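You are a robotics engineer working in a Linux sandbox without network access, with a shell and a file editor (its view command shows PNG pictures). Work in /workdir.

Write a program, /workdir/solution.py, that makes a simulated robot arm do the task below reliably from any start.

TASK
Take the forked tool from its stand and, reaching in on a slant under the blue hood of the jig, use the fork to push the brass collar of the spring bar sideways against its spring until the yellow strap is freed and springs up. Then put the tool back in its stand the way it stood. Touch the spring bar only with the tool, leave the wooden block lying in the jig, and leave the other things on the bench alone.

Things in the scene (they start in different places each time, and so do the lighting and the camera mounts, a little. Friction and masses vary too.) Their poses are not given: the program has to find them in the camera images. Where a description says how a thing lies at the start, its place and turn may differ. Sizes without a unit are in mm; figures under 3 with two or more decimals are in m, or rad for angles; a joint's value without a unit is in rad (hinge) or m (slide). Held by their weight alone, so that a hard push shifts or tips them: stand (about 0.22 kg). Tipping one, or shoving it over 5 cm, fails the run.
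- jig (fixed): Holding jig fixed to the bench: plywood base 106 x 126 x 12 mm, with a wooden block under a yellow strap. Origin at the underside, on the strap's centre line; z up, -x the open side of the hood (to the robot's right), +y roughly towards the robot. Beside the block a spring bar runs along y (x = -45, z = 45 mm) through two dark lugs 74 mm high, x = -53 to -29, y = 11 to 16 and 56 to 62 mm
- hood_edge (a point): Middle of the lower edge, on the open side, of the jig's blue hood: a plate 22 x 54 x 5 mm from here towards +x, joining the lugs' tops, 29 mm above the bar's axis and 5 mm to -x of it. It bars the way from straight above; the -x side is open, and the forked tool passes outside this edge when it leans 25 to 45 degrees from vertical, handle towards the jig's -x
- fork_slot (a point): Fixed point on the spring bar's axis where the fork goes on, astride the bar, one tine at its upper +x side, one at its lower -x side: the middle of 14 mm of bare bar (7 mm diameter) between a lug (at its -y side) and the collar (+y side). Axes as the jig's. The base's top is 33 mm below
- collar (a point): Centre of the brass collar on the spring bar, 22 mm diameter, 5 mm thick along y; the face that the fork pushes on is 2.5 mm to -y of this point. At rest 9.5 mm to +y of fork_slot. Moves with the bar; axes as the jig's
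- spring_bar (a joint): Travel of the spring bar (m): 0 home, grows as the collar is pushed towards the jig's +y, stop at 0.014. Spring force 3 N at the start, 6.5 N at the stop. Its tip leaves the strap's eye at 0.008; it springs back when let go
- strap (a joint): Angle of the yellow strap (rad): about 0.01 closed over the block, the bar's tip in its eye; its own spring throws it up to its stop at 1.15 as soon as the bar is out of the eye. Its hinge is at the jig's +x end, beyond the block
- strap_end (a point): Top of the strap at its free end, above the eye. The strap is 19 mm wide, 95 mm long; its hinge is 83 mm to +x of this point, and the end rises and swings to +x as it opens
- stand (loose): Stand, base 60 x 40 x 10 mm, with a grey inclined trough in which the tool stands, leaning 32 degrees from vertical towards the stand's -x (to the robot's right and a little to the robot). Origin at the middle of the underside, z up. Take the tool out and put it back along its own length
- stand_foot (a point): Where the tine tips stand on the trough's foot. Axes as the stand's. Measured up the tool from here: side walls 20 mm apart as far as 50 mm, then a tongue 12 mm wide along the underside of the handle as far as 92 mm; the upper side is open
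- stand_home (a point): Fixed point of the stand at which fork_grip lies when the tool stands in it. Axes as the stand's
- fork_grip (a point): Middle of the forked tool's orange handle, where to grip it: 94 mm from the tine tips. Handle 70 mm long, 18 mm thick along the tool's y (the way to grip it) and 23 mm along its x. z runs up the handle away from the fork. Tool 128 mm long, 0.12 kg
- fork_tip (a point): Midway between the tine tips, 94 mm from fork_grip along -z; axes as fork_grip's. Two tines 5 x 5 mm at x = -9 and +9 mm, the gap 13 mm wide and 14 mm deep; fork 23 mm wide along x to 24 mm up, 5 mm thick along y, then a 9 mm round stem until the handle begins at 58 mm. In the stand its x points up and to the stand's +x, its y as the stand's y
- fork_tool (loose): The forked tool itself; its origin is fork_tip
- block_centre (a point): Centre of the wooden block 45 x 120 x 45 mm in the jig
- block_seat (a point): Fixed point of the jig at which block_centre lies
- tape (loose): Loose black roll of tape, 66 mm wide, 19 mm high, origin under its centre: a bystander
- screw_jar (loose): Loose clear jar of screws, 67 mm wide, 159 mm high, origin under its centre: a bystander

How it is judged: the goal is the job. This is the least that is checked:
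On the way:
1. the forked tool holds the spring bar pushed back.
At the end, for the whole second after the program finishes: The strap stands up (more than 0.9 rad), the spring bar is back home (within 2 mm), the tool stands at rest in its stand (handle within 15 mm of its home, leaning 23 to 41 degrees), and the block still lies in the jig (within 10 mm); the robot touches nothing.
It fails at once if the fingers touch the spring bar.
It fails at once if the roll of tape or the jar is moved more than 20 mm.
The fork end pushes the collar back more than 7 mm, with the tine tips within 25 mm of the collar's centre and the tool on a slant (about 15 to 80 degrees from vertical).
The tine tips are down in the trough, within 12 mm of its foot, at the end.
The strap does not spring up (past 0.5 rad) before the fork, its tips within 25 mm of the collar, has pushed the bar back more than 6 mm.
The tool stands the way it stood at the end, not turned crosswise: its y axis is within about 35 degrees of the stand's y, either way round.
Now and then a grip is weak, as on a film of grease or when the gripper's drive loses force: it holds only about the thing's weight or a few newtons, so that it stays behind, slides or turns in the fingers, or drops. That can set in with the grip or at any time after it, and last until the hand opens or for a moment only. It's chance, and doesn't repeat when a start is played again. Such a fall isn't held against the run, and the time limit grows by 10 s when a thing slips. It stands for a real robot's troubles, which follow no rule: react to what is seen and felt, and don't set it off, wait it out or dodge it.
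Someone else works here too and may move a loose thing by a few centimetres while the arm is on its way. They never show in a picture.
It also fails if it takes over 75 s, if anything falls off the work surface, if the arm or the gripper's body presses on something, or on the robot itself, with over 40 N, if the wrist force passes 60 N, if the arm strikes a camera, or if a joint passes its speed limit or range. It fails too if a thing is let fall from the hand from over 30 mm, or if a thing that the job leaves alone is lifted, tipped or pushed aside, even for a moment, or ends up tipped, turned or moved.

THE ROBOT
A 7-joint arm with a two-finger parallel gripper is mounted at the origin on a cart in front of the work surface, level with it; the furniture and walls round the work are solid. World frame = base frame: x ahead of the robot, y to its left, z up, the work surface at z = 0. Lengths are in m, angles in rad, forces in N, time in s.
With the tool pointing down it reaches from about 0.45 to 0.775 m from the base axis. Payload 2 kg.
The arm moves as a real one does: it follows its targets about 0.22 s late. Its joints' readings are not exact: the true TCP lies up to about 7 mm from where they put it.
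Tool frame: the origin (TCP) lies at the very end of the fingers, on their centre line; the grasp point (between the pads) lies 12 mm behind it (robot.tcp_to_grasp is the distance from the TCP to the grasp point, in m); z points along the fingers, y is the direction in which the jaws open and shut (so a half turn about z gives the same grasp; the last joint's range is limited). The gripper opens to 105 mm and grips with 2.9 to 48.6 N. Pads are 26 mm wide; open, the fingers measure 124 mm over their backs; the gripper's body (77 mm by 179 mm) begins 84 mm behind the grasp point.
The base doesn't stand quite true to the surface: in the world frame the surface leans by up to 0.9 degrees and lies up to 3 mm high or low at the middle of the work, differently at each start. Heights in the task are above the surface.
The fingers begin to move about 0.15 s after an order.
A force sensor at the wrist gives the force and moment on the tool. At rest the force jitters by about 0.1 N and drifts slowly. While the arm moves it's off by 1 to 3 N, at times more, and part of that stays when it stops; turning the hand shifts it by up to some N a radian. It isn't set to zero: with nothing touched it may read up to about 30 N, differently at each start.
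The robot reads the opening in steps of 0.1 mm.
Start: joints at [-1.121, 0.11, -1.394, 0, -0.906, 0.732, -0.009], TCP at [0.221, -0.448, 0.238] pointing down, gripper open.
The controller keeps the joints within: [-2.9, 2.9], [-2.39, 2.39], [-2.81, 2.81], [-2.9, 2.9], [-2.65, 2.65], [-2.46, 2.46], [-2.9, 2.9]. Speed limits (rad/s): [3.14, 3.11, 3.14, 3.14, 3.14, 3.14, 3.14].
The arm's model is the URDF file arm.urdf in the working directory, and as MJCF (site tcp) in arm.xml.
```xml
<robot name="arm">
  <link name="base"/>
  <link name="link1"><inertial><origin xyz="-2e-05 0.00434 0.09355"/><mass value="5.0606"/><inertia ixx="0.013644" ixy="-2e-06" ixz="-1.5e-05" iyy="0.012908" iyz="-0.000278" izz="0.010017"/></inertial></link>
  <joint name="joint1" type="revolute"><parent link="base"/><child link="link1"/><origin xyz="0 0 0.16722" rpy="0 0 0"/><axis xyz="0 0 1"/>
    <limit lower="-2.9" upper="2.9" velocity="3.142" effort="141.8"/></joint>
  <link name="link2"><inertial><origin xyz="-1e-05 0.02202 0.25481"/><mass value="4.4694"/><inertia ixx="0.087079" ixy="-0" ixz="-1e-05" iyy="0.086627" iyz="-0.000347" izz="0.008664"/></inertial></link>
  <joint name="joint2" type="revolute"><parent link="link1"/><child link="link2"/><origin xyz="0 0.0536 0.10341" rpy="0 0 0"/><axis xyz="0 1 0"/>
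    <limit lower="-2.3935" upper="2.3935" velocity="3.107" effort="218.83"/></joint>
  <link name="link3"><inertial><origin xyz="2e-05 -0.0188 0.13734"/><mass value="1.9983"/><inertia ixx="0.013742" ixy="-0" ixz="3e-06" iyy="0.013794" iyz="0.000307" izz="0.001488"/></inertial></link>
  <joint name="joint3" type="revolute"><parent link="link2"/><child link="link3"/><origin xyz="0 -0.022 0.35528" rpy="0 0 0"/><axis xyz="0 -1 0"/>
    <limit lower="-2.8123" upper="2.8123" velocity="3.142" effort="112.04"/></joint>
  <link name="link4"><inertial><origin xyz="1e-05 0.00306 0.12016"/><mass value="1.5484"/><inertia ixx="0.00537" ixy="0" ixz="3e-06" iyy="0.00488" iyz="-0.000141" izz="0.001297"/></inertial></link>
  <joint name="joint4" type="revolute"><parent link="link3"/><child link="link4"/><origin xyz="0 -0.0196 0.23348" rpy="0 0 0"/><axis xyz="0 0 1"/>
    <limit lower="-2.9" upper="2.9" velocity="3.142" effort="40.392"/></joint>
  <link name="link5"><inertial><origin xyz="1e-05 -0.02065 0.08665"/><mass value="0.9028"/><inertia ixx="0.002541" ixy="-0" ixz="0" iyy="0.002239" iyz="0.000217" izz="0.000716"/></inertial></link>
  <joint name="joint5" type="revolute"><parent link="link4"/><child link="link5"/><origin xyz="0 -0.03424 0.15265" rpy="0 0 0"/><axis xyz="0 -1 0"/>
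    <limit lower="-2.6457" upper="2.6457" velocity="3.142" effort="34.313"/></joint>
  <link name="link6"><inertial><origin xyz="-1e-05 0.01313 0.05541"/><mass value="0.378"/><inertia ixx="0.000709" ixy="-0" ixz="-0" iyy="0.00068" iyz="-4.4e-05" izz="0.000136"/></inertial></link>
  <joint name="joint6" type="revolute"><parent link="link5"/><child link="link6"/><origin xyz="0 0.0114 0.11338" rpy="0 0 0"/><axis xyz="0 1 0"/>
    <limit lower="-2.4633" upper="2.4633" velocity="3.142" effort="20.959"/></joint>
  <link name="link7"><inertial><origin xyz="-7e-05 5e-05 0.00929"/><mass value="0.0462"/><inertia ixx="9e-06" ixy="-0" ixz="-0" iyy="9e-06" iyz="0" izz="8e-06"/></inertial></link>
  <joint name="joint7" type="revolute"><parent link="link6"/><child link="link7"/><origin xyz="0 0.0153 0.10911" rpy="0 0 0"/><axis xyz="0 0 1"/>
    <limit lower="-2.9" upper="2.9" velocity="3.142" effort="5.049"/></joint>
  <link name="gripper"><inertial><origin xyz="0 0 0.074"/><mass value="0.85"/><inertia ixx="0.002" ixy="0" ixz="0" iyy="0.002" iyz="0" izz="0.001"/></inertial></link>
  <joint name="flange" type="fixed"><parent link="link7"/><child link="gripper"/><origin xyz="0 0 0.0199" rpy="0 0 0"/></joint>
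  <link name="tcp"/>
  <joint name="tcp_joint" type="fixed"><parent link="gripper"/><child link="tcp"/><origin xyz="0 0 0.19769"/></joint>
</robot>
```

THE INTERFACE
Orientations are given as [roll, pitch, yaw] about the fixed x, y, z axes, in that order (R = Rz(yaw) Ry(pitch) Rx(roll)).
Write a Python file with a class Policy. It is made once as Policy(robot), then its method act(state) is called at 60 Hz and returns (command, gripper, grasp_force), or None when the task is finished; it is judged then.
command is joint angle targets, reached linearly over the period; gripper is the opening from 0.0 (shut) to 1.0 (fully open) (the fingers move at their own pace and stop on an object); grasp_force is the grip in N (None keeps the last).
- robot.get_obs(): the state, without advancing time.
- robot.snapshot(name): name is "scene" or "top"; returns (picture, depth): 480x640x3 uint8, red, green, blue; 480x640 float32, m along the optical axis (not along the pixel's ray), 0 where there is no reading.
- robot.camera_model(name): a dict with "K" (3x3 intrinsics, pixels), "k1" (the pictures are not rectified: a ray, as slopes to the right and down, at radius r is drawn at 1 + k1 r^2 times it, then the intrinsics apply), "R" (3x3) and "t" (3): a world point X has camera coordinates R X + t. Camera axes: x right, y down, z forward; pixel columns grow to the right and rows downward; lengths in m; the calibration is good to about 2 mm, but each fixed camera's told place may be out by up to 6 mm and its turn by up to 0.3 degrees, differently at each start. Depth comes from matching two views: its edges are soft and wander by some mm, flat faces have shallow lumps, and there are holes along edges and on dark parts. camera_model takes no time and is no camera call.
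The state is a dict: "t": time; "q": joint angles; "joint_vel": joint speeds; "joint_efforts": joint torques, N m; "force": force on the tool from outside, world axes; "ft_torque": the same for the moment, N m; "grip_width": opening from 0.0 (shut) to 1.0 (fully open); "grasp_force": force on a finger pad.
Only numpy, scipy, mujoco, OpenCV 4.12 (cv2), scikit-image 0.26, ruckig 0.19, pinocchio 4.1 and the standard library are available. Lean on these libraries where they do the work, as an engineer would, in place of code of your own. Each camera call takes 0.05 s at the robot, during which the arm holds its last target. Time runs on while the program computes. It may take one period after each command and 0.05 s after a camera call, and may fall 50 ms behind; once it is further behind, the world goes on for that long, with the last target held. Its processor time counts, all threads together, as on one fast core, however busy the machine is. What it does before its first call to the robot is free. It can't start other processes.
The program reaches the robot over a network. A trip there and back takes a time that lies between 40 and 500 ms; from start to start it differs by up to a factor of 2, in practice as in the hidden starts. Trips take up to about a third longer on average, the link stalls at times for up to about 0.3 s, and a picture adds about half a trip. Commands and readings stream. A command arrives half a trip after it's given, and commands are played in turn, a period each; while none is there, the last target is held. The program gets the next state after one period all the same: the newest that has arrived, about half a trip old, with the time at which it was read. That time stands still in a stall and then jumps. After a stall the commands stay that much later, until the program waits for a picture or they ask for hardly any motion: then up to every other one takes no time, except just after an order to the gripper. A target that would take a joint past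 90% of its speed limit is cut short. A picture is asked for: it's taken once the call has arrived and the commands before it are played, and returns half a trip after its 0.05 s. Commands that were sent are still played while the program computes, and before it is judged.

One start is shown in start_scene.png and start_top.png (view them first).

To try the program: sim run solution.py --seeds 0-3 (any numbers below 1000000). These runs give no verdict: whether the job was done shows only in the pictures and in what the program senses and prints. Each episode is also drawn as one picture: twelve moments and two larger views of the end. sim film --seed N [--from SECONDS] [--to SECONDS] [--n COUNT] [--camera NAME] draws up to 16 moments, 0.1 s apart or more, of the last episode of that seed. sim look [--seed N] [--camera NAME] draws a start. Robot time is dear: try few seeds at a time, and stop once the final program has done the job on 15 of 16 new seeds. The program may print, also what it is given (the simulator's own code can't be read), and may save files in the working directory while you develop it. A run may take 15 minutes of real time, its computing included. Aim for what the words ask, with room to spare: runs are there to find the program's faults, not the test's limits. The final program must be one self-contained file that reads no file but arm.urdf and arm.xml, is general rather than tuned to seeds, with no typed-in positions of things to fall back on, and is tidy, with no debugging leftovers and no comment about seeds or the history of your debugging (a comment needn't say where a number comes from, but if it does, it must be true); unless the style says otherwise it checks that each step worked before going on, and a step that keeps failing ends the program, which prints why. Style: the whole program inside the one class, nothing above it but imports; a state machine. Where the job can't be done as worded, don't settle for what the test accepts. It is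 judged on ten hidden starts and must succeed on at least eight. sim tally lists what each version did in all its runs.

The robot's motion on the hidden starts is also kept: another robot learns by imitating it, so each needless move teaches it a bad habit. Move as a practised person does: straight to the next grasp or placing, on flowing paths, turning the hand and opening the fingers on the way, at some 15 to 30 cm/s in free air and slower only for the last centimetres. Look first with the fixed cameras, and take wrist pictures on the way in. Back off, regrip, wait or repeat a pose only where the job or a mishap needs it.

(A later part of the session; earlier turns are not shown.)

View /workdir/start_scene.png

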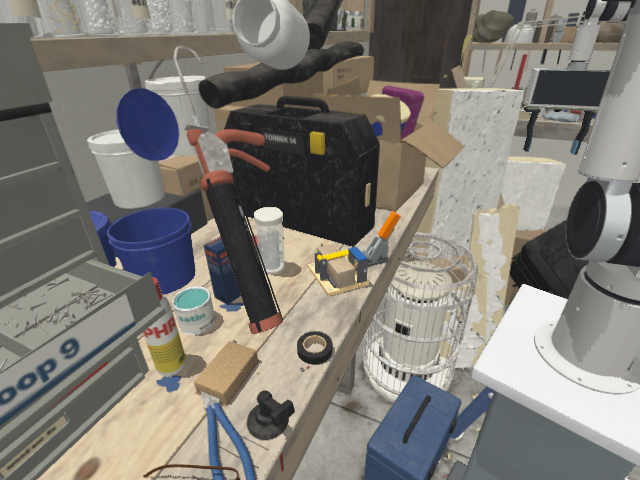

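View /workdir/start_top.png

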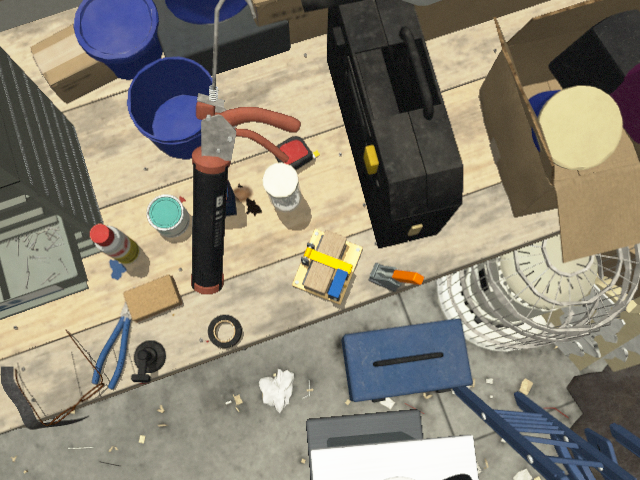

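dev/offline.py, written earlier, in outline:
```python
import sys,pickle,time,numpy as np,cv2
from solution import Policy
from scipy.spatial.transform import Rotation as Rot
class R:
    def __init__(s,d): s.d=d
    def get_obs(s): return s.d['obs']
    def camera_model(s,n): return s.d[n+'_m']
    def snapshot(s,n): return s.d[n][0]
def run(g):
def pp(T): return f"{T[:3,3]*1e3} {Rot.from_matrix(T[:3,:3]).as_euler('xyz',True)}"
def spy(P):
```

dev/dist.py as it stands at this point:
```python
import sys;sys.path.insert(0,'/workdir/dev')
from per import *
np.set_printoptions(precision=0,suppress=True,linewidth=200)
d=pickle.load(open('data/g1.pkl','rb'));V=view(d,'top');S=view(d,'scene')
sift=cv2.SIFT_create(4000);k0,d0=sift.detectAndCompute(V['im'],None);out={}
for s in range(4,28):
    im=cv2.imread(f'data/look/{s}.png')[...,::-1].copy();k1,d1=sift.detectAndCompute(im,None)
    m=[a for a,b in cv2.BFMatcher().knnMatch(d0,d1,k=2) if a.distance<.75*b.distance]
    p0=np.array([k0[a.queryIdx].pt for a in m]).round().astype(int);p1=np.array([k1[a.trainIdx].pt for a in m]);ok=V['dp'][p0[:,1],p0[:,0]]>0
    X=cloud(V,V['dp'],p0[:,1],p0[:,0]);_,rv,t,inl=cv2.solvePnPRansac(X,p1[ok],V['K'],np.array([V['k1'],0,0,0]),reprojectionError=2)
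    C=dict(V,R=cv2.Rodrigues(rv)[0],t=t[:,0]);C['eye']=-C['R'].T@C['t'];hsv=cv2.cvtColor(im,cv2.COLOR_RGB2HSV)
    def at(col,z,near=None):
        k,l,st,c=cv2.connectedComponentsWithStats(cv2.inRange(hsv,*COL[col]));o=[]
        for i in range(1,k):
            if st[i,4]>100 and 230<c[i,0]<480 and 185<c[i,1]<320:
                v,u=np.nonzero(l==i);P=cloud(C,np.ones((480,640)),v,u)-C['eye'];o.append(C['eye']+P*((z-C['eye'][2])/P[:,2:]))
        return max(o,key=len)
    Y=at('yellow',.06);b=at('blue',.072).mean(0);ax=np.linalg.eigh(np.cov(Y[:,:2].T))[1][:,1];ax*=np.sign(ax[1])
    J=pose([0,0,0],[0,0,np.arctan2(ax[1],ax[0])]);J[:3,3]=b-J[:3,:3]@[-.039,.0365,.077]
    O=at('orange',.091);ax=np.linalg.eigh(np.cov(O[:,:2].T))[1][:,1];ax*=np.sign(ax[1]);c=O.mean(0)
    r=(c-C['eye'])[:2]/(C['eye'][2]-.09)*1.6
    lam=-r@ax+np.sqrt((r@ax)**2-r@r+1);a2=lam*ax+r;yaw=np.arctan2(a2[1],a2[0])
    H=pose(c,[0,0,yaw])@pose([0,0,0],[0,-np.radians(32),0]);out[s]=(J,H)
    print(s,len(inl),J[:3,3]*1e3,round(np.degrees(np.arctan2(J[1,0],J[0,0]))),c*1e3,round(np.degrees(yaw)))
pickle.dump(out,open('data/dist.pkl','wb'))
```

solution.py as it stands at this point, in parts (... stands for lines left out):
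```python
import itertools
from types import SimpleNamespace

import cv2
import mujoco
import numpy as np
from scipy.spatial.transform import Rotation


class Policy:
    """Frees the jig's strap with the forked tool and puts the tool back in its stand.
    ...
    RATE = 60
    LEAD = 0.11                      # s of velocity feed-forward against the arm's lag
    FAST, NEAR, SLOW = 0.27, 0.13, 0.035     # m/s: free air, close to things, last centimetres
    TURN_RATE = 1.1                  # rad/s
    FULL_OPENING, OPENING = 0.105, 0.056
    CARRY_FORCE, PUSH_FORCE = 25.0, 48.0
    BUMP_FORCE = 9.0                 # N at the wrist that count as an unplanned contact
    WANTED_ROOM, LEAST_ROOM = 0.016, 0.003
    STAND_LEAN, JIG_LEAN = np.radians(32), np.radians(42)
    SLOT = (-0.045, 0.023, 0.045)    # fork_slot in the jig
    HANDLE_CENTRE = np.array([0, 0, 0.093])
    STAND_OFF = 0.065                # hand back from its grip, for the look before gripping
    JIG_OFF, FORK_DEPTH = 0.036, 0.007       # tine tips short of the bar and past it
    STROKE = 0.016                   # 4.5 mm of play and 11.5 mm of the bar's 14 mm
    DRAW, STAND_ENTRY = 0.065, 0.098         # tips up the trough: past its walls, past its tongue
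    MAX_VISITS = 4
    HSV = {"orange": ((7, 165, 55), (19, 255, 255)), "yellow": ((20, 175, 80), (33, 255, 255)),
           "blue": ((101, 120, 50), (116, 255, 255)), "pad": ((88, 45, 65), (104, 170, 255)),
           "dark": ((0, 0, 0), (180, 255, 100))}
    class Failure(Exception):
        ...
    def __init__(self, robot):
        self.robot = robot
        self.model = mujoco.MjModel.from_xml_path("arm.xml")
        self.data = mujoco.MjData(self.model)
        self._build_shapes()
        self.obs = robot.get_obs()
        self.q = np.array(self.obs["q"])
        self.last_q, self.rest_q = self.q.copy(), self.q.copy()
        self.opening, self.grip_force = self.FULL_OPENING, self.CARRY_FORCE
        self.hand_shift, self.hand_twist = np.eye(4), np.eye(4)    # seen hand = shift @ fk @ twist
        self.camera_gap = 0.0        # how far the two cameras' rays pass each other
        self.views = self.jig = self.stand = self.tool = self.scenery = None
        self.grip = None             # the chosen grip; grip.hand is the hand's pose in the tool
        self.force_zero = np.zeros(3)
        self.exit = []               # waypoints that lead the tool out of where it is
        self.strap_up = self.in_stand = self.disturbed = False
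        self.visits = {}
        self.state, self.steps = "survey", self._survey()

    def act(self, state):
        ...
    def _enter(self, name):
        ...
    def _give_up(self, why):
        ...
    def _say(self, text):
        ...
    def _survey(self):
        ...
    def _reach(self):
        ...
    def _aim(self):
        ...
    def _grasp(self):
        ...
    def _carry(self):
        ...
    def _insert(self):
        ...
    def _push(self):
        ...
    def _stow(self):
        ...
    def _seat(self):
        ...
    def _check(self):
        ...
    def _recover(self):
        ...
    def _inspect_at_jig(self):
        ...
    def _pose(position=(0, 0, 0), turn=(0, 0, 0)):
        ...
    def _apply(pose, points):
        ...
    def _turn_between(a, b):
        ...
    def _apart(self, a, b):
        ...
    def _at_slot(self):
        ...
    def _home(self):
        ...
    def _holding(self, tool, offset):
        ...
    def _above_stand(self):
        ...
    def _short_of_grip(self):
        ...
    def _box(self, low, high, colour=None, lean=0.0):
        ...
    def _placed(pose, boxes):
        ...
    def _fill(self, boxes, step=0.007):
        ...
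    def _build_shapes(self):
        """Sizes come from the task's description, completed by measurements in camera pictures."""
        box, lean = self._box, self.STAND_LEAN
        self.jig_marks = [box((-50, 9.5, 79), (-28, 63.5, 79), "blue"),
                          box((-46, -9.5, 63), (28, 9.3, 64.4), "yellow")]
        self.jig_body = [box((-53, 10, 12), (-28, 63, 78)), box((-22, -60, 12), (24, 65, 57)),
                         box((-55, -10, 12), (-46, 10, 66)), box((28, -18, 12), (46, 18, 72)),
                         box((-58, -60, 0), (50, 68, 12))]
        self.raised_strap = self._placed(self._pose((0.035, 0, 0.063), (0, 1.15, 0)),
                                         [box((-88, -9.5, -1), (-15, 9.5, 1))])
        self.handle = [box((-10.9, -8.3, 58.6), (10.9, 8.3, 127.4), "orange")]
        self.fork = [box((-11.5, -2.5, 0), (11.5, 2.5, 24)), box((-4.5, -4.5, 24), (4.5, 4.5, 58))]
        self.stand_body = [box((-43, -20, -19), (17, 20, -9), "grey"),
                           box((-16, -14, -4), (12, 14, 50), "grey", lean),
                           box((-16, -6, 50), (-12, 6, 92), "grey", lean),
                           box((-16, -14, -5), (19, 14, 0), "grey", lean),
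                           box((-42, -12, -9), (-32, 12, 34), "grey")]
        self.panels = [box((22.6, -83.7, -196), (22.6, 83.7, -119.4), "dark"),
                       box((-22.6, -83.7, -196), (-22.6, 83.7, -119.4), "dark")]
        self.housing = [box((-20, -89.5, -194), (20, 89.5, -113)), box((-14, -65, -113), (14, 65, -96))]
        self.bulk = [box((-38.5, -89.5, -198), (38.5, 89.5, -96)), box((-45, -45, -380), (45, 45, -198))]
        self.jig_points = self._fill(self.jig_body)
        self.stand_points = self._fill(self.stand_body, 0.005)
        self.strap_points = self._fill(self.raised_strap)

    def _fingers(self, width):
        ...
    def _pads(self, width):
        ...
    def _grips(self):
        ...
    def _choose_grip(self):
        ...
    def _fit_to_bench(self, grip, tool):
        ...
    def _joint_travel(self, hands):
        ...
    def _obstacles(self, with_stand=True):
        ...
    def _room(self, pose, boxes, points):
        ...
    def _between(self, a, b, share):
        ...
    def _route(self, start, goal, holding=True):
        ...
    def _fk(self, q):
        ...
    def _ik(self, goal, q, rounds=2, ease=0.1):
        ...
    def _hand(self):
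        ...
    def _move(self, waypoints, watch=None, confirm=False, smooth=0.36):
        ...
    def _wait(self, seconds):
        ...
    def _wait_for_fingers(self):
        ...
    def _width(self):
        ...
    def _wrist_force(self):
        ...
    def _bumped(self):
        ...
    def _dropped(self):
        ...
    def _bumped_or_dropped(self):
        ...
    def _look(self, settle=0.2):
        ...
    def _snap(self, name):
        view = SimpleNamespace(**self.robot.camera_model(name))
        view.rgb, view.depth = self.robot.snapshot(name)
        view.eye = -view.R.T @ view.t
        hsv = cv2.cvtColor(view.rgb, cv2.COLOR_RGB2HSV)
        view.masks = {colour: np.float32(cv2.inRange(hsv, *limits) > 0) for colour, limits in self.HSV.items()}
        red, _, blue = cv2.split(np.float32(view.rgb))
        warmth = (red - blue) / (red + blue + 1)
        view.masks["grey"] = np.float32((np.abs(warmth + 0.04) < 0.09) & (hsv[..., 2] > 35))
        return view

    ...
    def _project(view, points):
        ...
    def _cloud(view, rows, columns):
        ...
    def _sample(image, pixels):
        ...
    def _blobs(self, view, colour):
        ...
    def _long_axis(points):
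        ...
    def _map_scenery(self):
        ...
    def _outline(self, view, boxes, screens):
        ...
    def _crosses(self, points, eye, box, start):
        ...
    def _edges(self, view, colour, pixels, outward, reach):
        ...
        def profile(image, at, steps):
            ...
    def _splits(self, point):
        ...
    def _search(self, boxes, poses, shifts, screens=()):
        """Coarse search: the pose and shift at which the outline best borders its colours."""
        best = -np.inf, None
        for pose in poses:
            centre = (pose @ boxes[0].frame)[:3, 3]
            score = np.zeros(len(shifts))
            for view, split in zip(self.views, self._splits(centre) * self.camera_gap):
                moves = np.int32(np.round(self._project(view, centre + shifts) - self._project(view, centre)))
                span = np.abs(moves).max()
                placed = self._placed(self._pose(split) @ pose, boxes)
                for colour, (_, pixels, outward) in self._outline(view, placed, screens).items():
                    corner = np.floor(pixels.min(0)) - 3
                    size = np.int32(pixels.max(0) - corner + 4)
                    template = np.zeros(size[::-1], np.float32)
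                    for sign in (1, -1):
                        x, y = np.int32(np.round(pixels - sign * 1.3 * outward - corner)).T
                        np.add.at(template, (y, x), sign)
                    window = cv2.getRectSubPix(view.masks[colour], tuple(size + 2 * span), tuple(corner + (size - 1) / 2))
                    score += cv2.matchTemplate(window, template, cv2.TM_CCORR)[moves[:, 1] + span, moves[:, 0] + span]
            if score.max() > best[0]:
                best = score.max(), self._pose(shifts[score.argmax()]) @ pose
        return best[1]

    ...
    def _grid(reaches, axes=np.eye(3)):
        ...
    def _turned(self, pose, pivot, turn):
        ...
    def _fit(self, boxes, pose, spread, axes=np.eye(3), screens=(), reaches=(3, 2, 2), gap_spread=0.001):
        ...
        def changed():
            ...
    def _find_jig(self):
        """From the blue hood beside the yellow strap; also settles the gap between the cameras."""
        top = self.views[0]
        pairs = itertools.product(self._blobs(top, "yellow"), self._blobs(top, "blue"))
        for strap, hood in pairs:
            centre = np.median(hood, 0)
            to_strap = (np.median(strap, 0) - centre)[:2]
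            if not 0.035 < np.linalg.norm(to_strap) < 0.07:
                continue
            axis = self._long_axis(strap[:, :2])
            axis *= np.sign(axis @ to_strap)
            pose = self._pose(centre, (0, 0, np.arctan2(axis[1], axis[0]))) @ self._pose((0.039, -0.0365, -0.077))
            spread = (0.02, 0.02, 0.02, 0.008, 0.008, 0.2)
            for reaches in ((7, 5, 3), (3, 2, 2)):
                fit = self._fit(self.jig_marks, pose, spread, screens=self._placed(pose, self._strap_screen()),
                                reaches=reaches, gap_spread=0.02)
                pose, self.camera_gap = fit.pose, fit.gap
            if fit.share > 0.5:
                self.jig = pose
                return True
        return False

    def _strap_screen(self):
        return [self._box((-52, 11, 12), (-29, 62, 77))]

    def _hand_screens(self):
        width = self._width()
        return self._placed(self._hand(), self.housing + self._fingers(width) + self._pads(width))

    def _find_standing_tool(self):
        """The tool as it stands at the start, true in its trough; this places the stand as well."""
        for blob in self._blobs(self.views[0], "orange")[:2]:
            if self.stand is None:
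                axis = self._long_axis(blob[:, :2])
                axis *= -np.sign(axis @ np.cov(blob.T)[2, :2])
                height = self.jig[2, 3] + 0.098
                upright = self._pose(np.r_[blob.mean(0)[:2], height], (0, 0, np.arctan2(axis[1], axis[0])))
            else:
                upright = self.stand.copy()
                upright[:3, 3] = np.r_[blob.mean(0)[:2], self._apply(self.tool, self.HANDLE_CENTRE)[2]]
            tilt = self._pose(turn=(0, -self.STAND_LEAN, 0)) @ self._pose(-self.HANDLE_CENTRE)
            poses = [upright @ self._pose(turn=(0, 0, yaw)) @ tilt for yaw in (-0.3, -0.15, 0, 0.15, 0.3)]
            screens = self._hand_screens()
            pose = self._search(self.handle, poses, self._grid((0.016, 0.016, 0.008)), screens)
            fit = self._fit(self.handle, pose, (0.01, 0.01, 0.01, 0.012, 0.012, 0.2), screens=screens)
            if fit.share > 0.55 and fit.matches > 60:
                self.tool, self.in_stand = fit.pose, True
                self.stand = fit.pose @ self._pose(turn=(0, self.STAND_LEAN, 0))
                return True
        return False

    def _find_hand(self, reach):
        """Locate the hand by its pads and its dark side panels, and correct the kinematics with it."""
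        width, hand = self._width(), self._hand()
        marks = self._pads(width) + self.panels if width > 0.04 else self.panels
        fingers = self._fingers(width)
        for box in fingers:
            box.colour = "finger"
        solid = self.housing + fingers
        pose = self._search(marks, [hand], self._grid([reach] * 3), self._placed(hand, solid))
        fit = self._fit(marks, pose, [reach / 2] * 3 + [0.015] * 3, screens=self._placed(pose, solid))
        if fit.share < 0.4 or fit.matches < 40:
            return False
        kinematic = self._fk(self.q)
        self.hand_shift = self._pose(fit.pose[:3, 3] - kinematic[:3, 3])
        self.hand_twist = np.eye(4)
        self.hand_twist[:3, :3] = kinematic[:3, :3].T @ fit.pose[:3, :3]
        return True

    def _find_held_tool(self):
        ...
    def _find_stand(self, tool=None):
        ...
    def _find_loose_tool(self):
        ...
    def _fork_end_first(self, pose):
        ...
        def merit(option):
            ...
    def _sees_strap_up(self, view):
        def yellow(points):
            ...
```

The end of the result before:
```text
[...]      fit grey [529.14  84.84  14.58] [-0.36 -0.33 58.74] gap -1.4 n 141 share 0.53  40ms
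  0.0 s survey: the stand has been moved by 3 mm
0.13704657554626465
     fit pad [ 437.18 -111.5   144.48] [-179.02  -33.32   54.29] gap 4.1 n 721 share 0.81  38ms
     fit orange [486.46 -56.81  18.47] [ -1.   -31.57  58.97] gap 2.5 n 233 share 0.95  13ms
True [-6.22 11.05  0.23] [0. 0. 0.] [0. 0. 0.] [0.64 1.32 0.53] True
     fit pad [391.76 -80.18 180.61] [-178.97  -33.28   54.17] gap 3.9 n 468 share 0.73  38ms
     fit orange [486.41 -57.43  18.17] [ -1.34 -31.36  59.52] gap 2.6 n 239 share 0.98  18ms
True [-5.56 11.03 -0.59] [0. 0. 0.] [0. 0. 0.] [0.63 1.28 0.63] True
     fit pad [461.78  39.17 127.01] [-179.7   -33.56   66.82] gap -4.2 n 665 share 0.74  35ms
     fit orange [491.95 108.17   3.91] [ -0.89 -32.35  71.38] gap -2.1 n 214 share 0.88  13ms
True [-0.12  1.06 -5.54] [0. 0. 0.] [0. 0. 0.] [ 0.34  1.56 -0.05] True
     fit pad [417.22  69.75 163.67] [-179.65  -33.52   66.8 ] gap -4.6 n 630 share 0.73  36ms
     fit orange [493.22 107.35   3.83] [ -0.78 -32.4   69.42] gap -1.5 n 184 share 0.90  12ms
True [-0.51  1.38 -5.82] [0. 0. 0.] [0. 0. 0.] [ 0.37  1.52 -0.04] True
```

```bash
cd /workdir; python3 - <<'E'
s=open('solution.py').read()
a=s.index("            spread = (0.02, 0.02, 0.02, 0.008, 0.008, 0.2)");b=s.index("    def _hand_screens")
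s=s[:a]+'''            found = []
            for self.camera_gap in np.arange(-0.016, 0.0161, 0.004):
                found.append(self._search(self.jig_marks, [pose], self._grid((0.012, 0.012, 0.022))) + (self.camera_gap,))
            pose, _, self.camera_gap = max(found, key=lambda option: option[1])
            fit = self._fit(self.jig_marks, pose, (0.02, 0.02, 0.02, 0.008, 0.008, 0.2),
                            screens=self._placed(pose, self.strap_screen), reaches=(3, 2, 2, 2), gap_spread=0.02)
            if fit.share > 0.5:
                self.jig, self.camera_gap = fit.pose, fit.gap
                return True
        return False

'''+s[b:]
s=s.replace('''        self.raised_strap =''','''        self.strap_screen = [box((-52, 11, 12), (-29, 62, 77))]
        self.raised_strap =''')
s=s.replace('''        best = -np.inf, None
''','''        best = None, -np.inf
''').replace('''            if score.max() > best[0]:
                best = score.max(), self._pose(shifts[score.argmax()]) @ pose
        return best[1]''','''            if score.max() > best[1]:
                best = self._pose(shifts[score.argmax()]) @ pose, score.max()
        return best''').replace("the pose and shift at which the outline best borders its colours.","the shifted pose at which the outline best borders its colours, and its score.")
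s=s.replace("pose = self._search(","pose, _ = self._search(")
s=s.replace("import cv2\nimport mujoco","import cv2\nimport mujoco").replace("        self.robot = robot\n","        cv2.setNumThreads(1)\n        self.robot = robot\n")
open('solution.py','w').write(s)
E
OMP_NUM_THREADS=1 python3 -m cProfile -s tottime dev/offline.py | head -62
```

```text
     fit blue [482.74 213.64   1.93] [ 0.26  0.13 82.63] gap 1.6 n 324 share 0.89  43ms
     fit orange [486.29 -56.47  18.69] [ -0.57 -31.81  58.59] gap 2.5 n 233 share 0.95  24ms
reach 8059 0.35179853439331055
  0.0 s survey: grip across 23 mm, with 57 mm of room
[ 0.   -0.26 -0.97] 0.19845128059387207
0.04244685173034668
[486.29 -56.47  18.69] [-0.49  0.18 58.28]
     fit grey [485.67 -58.11  18.68] [-0.49  0.18 56.11] gap 1.5 n 193 share 0.67  72ms
0.21535015106201172
     fit blue [479.01 148.49  -7.92] [-0.19  0.06 75.67] gap 4.9 n 325 share 0.89  38ms
     fit orange [494.89 -63.35  12.2 ] [ -0.84 -32.02  56.2 ] gap 4.2 n 241 share 0.99  18ms
reach 7365 0.6201000213623047
  0.0 s survey: grip across 18 mm, with 20 mm of room
[ 0. -0. -1.] 0.09478521347045898
0.03909111022949219
[494.89 -63.35  12.2 ] [-0.71 -0.02 55.76]
     fit grey [494.9  -64.09  12.21] [-0.71 -0.11 54.74] gap 4.2 n 171 share 0.60  117ms
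0.26409220695495605
     fit blue [532.55 213.98 -12.39] [-0.18  0.03 72.89] gap -4.8 n 315 share 0.87  30ms
     fit orange [491.28 111.44   6.34] [ -0.76 -32.1   70.33] gap -5.1 n 242 share 0.99  19ms
reach 6676 0.5504655838012695
  0.0 s survey: grip across 23 mm, with 63 mm of room
[ 0.   -0.26 -0.97] 0.283189058303833
0.05138826370239258
[491.28 111.44   6.34] [-0.64 -0.1  69.93]
     fit grey [490.45 109.49   6.37] [-0.64 -0.1  69.19] gap -5.2 n 174 share 0.70  102ms
0.2558739185333252
     fit blue [567.43 195.53  -0.38] [ 0.01  0.1  73.63] gap -8.4 n 327 share 0.88  52ms
     fit orange [530.76  92.47  18.19] [ -0.74 -31.93  60.52] gap -8.6 n 244 share 1.00  30ms
reach 8315 0.6778686046600342
  0.0 s survey: grip across 23 mm, with 26 mm of room
[ 0.   -0.26 -0.97] 0.33539772033691406
0.0707085132598877
[530.76  92.47  18.19] [-0.63  0.07 60.13]
     fit grey [530.09  90.65  18.31] [-0.63  0.07 58.04] gap -9.2 n 189 share 0.75  102ms
0.38579416275024414
     fit pad [ 437.18 -111.5   144.48] [-179.02  -33.33   54.29] gap 4.1 n 720 share 0.81  67ms
     fit orange [486.44 -56.7   18.53] [ -1.  -31.6  59. ] gap 2.4 n 231 share 0.95  22ms
True [-6.21 11.05  0.23] [0. 0. 0.] [0. 0. 0.] [0.64 1.33 0.53] True
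     fit pad [391.75 -80.19 180.61] [-178.96  -33.28   54.16] gap 3.9 n 465 share 0.73  69ms
     fit orange [486.41 -57.32  18.24] [ -1.34 -31.4   59.54] gap 2.5 n 238 share 0.98  16ms
True [-5.56 11.03 -0.58] [0. 0. 0.] [0. 0. 0.] [0.63 1.28 0.64] True
     fit pad [461.71  39.24 126.96] [-179.66  -33.66   66.79] gap -4.8 n 682 share 0.77  74ms
     fit orange [491.47 111.43   6.37] [ -1.33 -32.12  71.23] gap -5.1 n 243 share 1.00  26ms
True [-0.18  1.13 -5.59] [0. 0. 0.] [0. 0. 0.] [ 0.35  1.66 -0.02] True
     fit pad [416.89  69.79 163.97] [-179.67  -33.68   66.82] gap -5.9 n 506 share 0.68  70ms
     fit orange [491.94 111.22   6.39] [ -1.65 -32.16  71.23] gap -5.0 n 210 share 1.00  14ms
True [-0.84  1.42 -5.52] [0. 0. 0.] [0. 0. 0.] [ 0.36  1.68 -0.05] True
         2415278 function calls (2394046 primitive calls) in 7.507 seconds

   Ordered by: internal time

   ncalls  tottime  percall  cumtime  percall filename:lineno(function)
       20    1.189    0.059    1.189    0.059 {split}
      388    0.492    0.001    0.492    0.001 {matchTemplate}
        6    0.371    0.062    0.371    0.062 {built-in method _pickle.load}
       20    0.355    0.018    1.613    0.081 solution.py:581(_snap)
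    49768    0.342    0.000    0.342    0.000 {method 'reduce' of 'numpy.ufunc' objects}
      428    0.328    0.001    2.064    0.005 solution.py:641(_outline)
    11181    0.213    0.000    0.281    0.000 _index_tricks_impl.py:344(__getitem__)
     8144    0.175    0.000    0.615    0.000 solution.py:671(_crosses)
      512    0.168    0.000    0.210    0.000 solution.py:443(_room)
```

```bash
cd /workdir; python3 - <<'E'
s=open('solution.py').read()
s=s.replace("red, _, blue = cv2.split(np.float32(view.rgb))","red, blue = np.float32(view.rgb[..., 0]), np.float32(view.rgb[..., 2])")
open('solution.py','w').write(s)
s=open('dev/dist.py').read()
s=s.replace("out[s]=(J,H)","""jx,jy=JAR[s];u=np.array([int(210+jx/1.5-280*((s-4)%4))]);v=np.array([int(150+jy/1.5-200*((s-4)//4))]);P=cloud(C,np.ones((480,640)),v,u)[0]-C['eye'];out[s]=(J,H,C['eye']+P*(.154-C['eye'][2])/P[2])""")
s=s.replace("sift=","JAR=dict(zip(range(4,28),[(124,90),(605,40),(1002,30),(1447,88),(140,342),(525,363),(985,335),(1448,357),(106,635),(547,640),(1021,642),(1448,620),(160,928),(563,945),(996,942),(1418,954),(140,1278),(516,1375),(1029,1269),(1365,1252),(222,1579),(563,1542),(940,1567),(1372,1538)]))\nsift=",1)
open('dev/dist.py','w').write(s)
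E
python3 dev/dist.py >/dev/null; cat > dev/plan.py <<'E'
from offline import *
import itertools
d=pickle.load(open('data/g1.pkl','rb'));P0=Policy(R(d));run(P0._survey())
S=P0.scenery;k=(S[:,2]>.14)&(S[:,2]<.17)&(S[:,1]>.08)&(S[:,1]<.22)&(S[:,0]<.68);jar=np.median(S[k],0)
S=S[~((np.linalg.norm(S[:,:2]-jar[:2],axis=1)<.065)&(S[:,2]<.175))]
cyl=np.array([(r*np.cos(a),r*np.sin(a),z) for a in np.arange(0,6.28,.25) for r,z in [(.0335,z) for z in np.arange(-.15,.001,.01)]+[(.02,0),(.01,0)]])
for s,(J,H,jp) in pickle.load(open('data/dist.pkl','rb')).items():
    P=Policy(R(d));P._say=lambda t:None;P.jig=J;P.tool=H@P._pose(-P.HANDLE_CENTRE);P.stand=P.tool@P._pose(turn=(0,P.STAND_LEAN,0));P.in_stand=True;P.scenery=np.vstack([S,cyl+jp])
    t=time.process_time()
    try:
        P.grip=P._choose_grip();t1=time.process_time()-t;o=[];Q=[];ob=P._obstacles()
        def go(path):
            L=0;m=9;p=P._hand()
            for i,_ in enumerate(P._move(path)):
                h=P._hand();L+=np.linalg.norm(h[:3,3]-p[:3,3]);p=h;Q.append(P.q)
                if i%3==0:m=min(m,P._room(h,P.bulk,ob))
            o.append('%3.0fmm %.1fs room %3.0f'%(L*1e3,i/60,m*1e3))
        go(P._route(P._hand(),P._short_of_grip(),False));go([(P.tool@P.grip.hand,.1)])
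        e=P._holding(P.tool,(0.002,0,P.DRAW));li=P._holding(P._at_slot(),(-.004,0,.054));t=time.process_time();r=P._route(e,li);t2=time.process_time()-t
        go([(e,.13)]+r);go([(P._holding(P._at_slot(),(0,0,-.007)),.1)]);P.strap_up=True;go([(li,.1)]+P._route(li,P._above_stand()));Q=np.array(Q)
        print(s,P.grip.width,P.grip.hand[:3,2],' | '.join(o),'t %.2f %.2f'%(t1,t2),'vmax %.2f'%(abs(np.diff(Q,axis=0)).max()*60),abs(Q).max(0)[2:])
    except P.Failure as e: print(s,e)
E
OMP_NUM_THREADS=1 PYTHONPATH=dev python3 dev/plan.py
```

```text
Traceback (most recent call last):
  File "/workdir/dev/plan.py", line 1, in <module>
    from offline import *
  File "/workdir/dev/offline.py", line 1, in <module>
    import sys,pickle,time,numpy as np,cv2
ModuleNotFoundError: No module named 'cv2'
```

```bash
cd /workdir; OMP_NUM_THREADS=1 python3 dev/plan.py
```

```text
4 0.023 [ 0.   -0.26 -0.97] 518mm 2.2s room  29 |  65mm 1.0s room  52 | 132mm 1.1s room  52 |  61mm 0.9s room  79 | 152mm 1.3s room  66 t 0.20 0.02 vmax 0.89 [2.31 0.88 0.92 0.73 0.53]
5 0.023 [ 0.   -0.5  -0.87] 548mm 2.4s room   8 |  65mm 1.0s room 100 | 150mm 1.2s room  39 |  61mm 0.9s room  35 | 171mm 1.4s room  35 t 0.13 0.02 vmax 3.14 [2.58 1.16 0.95 0.73 0.71]
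6 0.018 [ 0.26 -0.   -0.97] 397mm 1.8s room  34 |  65mm 1.0s room  42 | 181mm 1.3s room  43 |  61mm 0.9s room  24 | 199mm 1.4s room  24 t 0.17 0.03 vmax 0.86 [2.06 0.93 0.96 0.8  1.05]
7 0.023 [ 0.   -0.26 -0.97] 494mm 2.1s room  21 |  65mm 1.0s room  58 | 151mm 1.2s room  33 |  61mm 0.9s room  32 | 175mm 1.4s room  32 t 0.11 0.03 vmax 0.67 [2.28 0.94 0.92 0.73 0.34]
8 0.018 [ 0. -0. -1.] 426mm 1.9s room  50 |  65mm 1.0s room  44 | 215mm 1.4s room  19 |  61mm 0.9s room  18 | 233mm 1.6s room  18 t 0.08 0.04 vmax 1.01 [2.08 0.74 0.94 0.74 1.47]
9 0.023 [ 0.   -0.26 -0.97] 426mm 1.9s room  18 |  65mm 1.0s room  64 | 130mm 1.2s room  46 |  61mm 0.9s room  23 | 155mm 1.3s room  23 t 0.33 0.03 vmax 1.43 [2.36 0.9  0.93 0.73 0.52]
10 0.023 [ 0.   -0.26 -0.97] 551mm 2.4s room  32 |  65mm 1.0s room  38 |  99mm 1.3s room  32 |  61mm 0.9s room  29 | 122mm 1.4s room  29 t 0.21 0.02 vmax 1.74 [2.23 0.89 0.92 0.73 0.54]
11 0.023 [ 0.   -0.26 -0.97] 476mm 2.1s room  28 |  65mm 1.0s room  21 | 130mm 1.1s room  21 |  61mm 0.9s room  74 | 151mm 1.3s room  64 t 0.22 0.02 vmax 1.29 [2.28 0.89 0.92 0.73 0.51]
12 no grip on the tool keeps the hand clear of the things around
13 0.023 [ 0.   -0.26 -0.97] 514mm 2.2s room  26 |  65mm 1.0s room  57 | 122mm 1.1s room  56 |  61mm 0.9s room  87 | 142mm 1.2s room  72 t 0.26 0.02 vmax 0.85 [2.36 0.89 0.92 0.73 0.46]
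14 0.023 [ 0.   -0.26 -0.97] 553mm 2.4s room  37 |  65mm 1.0s room  26 | 113mm 1.2s room  25 |  61mm 0.9s room  43 | 132mm 1.4s room  36 t 0.19 0.03 vmax 1.58 [2.18 0.88 0.92 0.73 0.56]
15 0.023 [ 0.   -0.26 -0.97] 522mm 2.2s room  24 |  65mm 1.0s room  76 | 119mm 1.1s room  65 |  61mm 0.9s room  52 | 144mm 1.2s room  52 t 0.13 0.02 vmax 0.74 [2.3  0.93 0.93 0.73 0.41]
16 0.023 [ 0.   -0.26 -0.97] 517mm 2.2s room  23 |  65mm 1.0s room  62 | 133mm 1.1s room  61 |  61mm 0.9s room  70 | 154mm 1.3s room  70 t 0.35 0.03 vmax 1.24 [2.3  0.88 0.92 0.73 0.52]
17 0.023 [ 0.   -0.26 -0.97] 387mm 1.8s room  22 |  65mm 1.0s room  49 | 236mm 1.5s room  49 |  61mm 0.9s room  80 | 255mm 1.6s room  62 t 0.19 0.05 vmax 0.56 [2.24 0.86 0.91 0.73 0.6 ]
18 0.018 [ 0. -0. -1.] 402mm 1.8s room  58 |  65mm 1.0s room  37 | 273mm 1.6s room  32 |  61mm 0.9s room  48 | 290mm 1.8s room  35 t 0.12 0.04 vmax 0.97 [2.21 0.84 0.94 0.75 1.31]
19 0.018 [ 0. -0. -1.] 477mm 2.1s room  24 |  65mm 1.0s room  29 | 172mm 1.3s room  29 |  61mm 0.9s room  56 | 187mm 1.4s room  50 t 0.07 0.03 vmax 0.98 [2.2  0.8  0.91 0.73 1.95]
20 0.023 [ 0.   -0.26 -0.97] 488mm 2.1s room  27 |  65mm 1.0s room  37 | 124mm 1.1s room  36 |  61mm 0.9s room  89 | 141mm 1.2s room  68 t 0.29 0.02 vmax 1.33 [2.29 0.85 0.92 0.73 0.59]
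21 0.023 [ 0.   -0.26 -0.97] 477mm 2.1s room  21 |  65mm 1.0s room  43 | 116mm 1.1s room  27 |  61mm 0.9s room  16 | 142mm 1.2s room  16 t 0.24 0.02 vmax 0.96 [2.29 0.93 0.92 0.73 0.27]
22 0.018 [ 0.26 -0.   -0.97] 449mm 2.0s room  17 |  65mm 1.0s room  19 | 139mm 1.3s room  35 |  61mm 0.9s room  19 | 157mm 1.4s room  19 t 0.20 0.03 vmax 0.94 [2.24 0.93 1.   0.84 1.21]
23 0.018 [ 0.26 -0.   -0.97] 462mm 2.0s room  53 |  65mm 1.0s room  31 | 176mm 1.3s room  31 |  61mm 0.9s room  38 | 192mm 1.4s room  38 t 0.14 0.03 vmax 0.83 [2.17 1.   0.96 0.77 1.18]
24 0.023 [ 0.   -0.26 -0.97] 532mm 2.3s room  18 |  65mm 1.0s room  92 | 109mm 1.1s room  71 |  61mm 0.9s room  64 | 136mm 1.2s room  64 t 0.16 0.02 vmax 1.56 [2.36 0.92 0.94 0.73 0.41]
25 0.018 [ 0. -0. -1.] 408mm 1.8s room  60 |  65mm 1.0s room  30 | 183mm 1.3s room  30 |  61mm 0.9s room  24 | 202mm 1.5s room  24 t 0.09 0.03 vmax 0.93 [2.02 0.72 0.94 0.75 1.24]
26 0.023 [ 0.   -0.26 -0.97] 401mm 1.8s room  21 |  65mm 1.0s room  54 | 135mm 1.2s room  54 |  61mm 0.9s room  58 | 156mm 1.4s room  58 t 0.32 0.02 vmax 1.17 [2.26 0.84 0.92 0.73 0.65]
27 0.023 [ 0.   -0.5  -0.87] 602mm 2.6s room  20 |  65mm 1.0s room  17 | 175mm 1.2s room  13 |  61mm 0.9s room 112 | 172mm 1.4s room  20 t 0.29 0.03 vmax 3.82 [2.55 1.05 0.94 0.73 0.9 ]
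```

```bash
cd /workdir; cat > dev/rec_tail.py <<'E'


import pickle as _pk, os as _os
_Base = Policy
class _Spy:
    def __init__(s, r, P): s.r, s.P, s.tcp_to_grasp = r, P, r.tcp_to_grasp
    def get_obs(s): return s.r.get_obs()
    def camera_model(s, n): return s.r.camera_model(n)
    def snapshot(s, n):
        o = s.r.snapshot(n); P = s.P
        keep = {k: getattr(P, k) for k in ('q','hand_shift','hand_twist','camera_gap','jig','stand','tool','state','strap_up','in_stand','disturbed')}
        keep['grip'] = None if P.grip is None else (P.grip.hand.copy(), P.grip.width)
        P._shots.append((n, o, s.r.camera_model(n), s.r.get_obs(), keep)); return o
class Policy(_Base):
    def __init__(s, r):
        s._shots, s._log = [], []
        super().__init__(_Spy(r, s))
    def _fit(s, b, p, *a, **k):
        r = super()._fit(b, p, *a, **k)
        print('      fit %-6s %s %s gap %.1f n %d sh %.2f' % (b[0].colour, (r.pose[:3,3]*1e3).round(1), Rotation.from_matrix(r.pose[:3,:3]).as_euler('xyz',True).round(1), r.gap*1e3, r.matches, r.share)); return r
    def _find_held_tool(s):
        r = super()._find_held_tool(); T = np.linalg.inv(s.grip.hand)
        print('      held', None if r is None else (round(r[0]*1e3,1), round(np.degrees(r[1]),1)), 'tip in hand', (T[:3,3]*1e3).round(1), 'shift', (s.hand_shift[:3,3]*1e3).round(1), Rotation.from_matrix(s.hand_twist[:3,:3]).as_rotvec(True).round(1)); return r
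    def _enter(s, n):
        F = [np.linalg.norm(l[5]) for l in s._log if l[3] == s.state] or [0]
        print('%5.1f -> %s   (max dF in %s %.1f)' % (s.obs['t'], n, s.state, max(F))); super()._enter(n)
    def act(s, st):
        o = super().act(st)
        s._log.append((st, s.q.copy(), s.opening, s.state, s._hand(), st['force'] - s.force_zero))
        if o is None:
            i = 0
            while _os.path.exists(f'/workdir/data/r{i}.pkl'): i += 1
            _pk.dump((s._shots, s._log, s.scenery), open(f'/workdir/data/r{i}.pkl', 'wb')); print('saved', i)
        return o
E
cat > dev/go.sh <<'E'
cd /workdir; cat solution.py dev/rec_tail.py $2 > dev/rec.py; sim run dev/rec.py --seeds $1
E
bash dev/go.sh 0-1
```

```text
seed 0: ran (19.24 s, 0.84 s of it while the program computed)
  peaks (forces smoothed over 0.04 s; joint_speed as a share of its limit): {'wrist_N': 5.53, 'joint_speed': 0.41}
  printed:
          fit blue   [ 5.674e+02  1.955e+02 -4.000e-01] [ 0.   0.1 73.6] gap -8.4 n 325 sh 0.88
          fit orange [530.8  92.5  18.2] [ -0.7 -31.9  60.5] gap -8.7 n 244 sh 1.00
      0.8 -> reach   (max dF in survey 0.0)
      0.8 s reach: grip across 23 mm, with 27 mm of room
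      3.4 -> aim   (max dF in reach 3.6)
          fit pad    [470.   23.9 158.2] [146.9  13.7 141.7] gap -8.4 n 543 sh 0.65
          fit orange [531.2  92.2  18.2] [ -1.1 -32.1  60.8] gap -8.3 n 209 sh 0.98
      4.5 -> grasp   (max dF in aim 2.9)
      6.1 -> carry   (max dF in grasp 3.2)
          fit dark   [514.8  68.2 149.3] [136.4  11.3 152.1] gap -8.3 n 354 sh 0.45
          fit orange [528.  133.3  73.1] [ -0.2 -42.5  72.7] gap -7.8 n 131 sh 0.90
          held (np.float64(5.0), np.float64(0.3)) tip in hand [33.3 -2.9 95.4] shift [ 0.6 -3.6  4.4] [-0.5 -1.6  0.9]
      8.4 -> insert   (max dF in carry 4.5)
      9.8 -> push   (max dF in insert 1.9)
     11.0 -> stow   (max dF in push 5.4)
          fit dark   [483.8   5.6 189.2] [147.4  13.5 142.5] gap -8.4 n 350 sh 0.43
          fit orange [506.5  51.8 101.9] [ -0.9 -31.6  61. ] gap -8.2 n 86 sh 0.87
          held (np.float64(3.0), np.float64(0.3)) tip in hand [30.2 -2.  96.7] shift [-2.5 -4.2  1.2] [-0.  -1.1  0.6]
          fit grey   [528.   88.9  18.2] [-0.9 -0.1 61.6] gap -9.3 n 225 sh 0.67
     13.8 s stow: the stand has been moved by 5 mm
     13.8 -> seat   (max dF in stow 5.6)
     16.7 -> check   (max dF in seat 1.8)
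          fit orange [527.   90.8  17.9] [ -1.5 -31.7  62.4] gap -8.4 n 189 sh 0.95
          fit grey   [528.1  88.7  18.2] [-0.9 -0.2 58.8] gap -9.2 n 187 sh 0.73
     17.6 -> done   (max dF in check 2.3)
     17.6 s done: the strap is up and the tool is back in its stand
    saved 1
seed 1: ran (8.13 s, 0.52 s of it while the program computed)
  peaks (forces smoothed over 0.04 s; joint_speed as a share of its limit): {'wrist_N': 1.2, 'joint_speed': 0.17}
  printed:
          fit blue   [482.7 213.6   1.9] [ 0.3  0.1 82.6] gap 1.6 n 324 sh 0.89
          fit orange [486.3 -56.5  18.7] [ -0.6 -31.8  58.6] gap 2.5 n 233 sh 0.95
      0.6 -> reach   (max dF in survey 0.0)
      0.6 s reach: grip across 23 mm, with 57 mm of room
      2.7 -> aim   (max dF in reach 4.1)
          fit pad    [ 423.3 -105.3  158. ] [146.8  11.7 140. ] gap 2.3 n 306 sh 0.32
      3.6 s aim: the hand is not to be seen
      3.6 -> aim   (max dF in aim 3.0)
          fit pad    [ 421.9 -104.5  156.8] [146.6  11.9 141.1] gap 2.6 n 377 sh 0.33
      4.5 s aim: the hand is not to be seen
      4.5 -> aim   (max dF in aim 3.0)
          fit pad    [ 423.  -106.4  157.5] [147.2  13.2 140.6] gap 2.4 n 382 sh 0.34
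      5.6 s aim: the hand is not to be seen
      5.6 -> aim   (max dF in aim 3.0)
          fit pad    [ 422.3 -105.6  156.7] [146.9  12.4 140.9] gap 2.5 n 311 sh 0.28
      6.7 s aim: the hand is not to be seen
      6.7 -> aim   (max dF in aim 3.0)
      6.7 s aim: giving up: 'aim' has been tried 4 times without success
    saved 0
seed 0 drawn, picture: /workdir/pics/film_8_0.png
seed 1 drawn, picture: /workdir/pics/film_8_1.png
2 run
```

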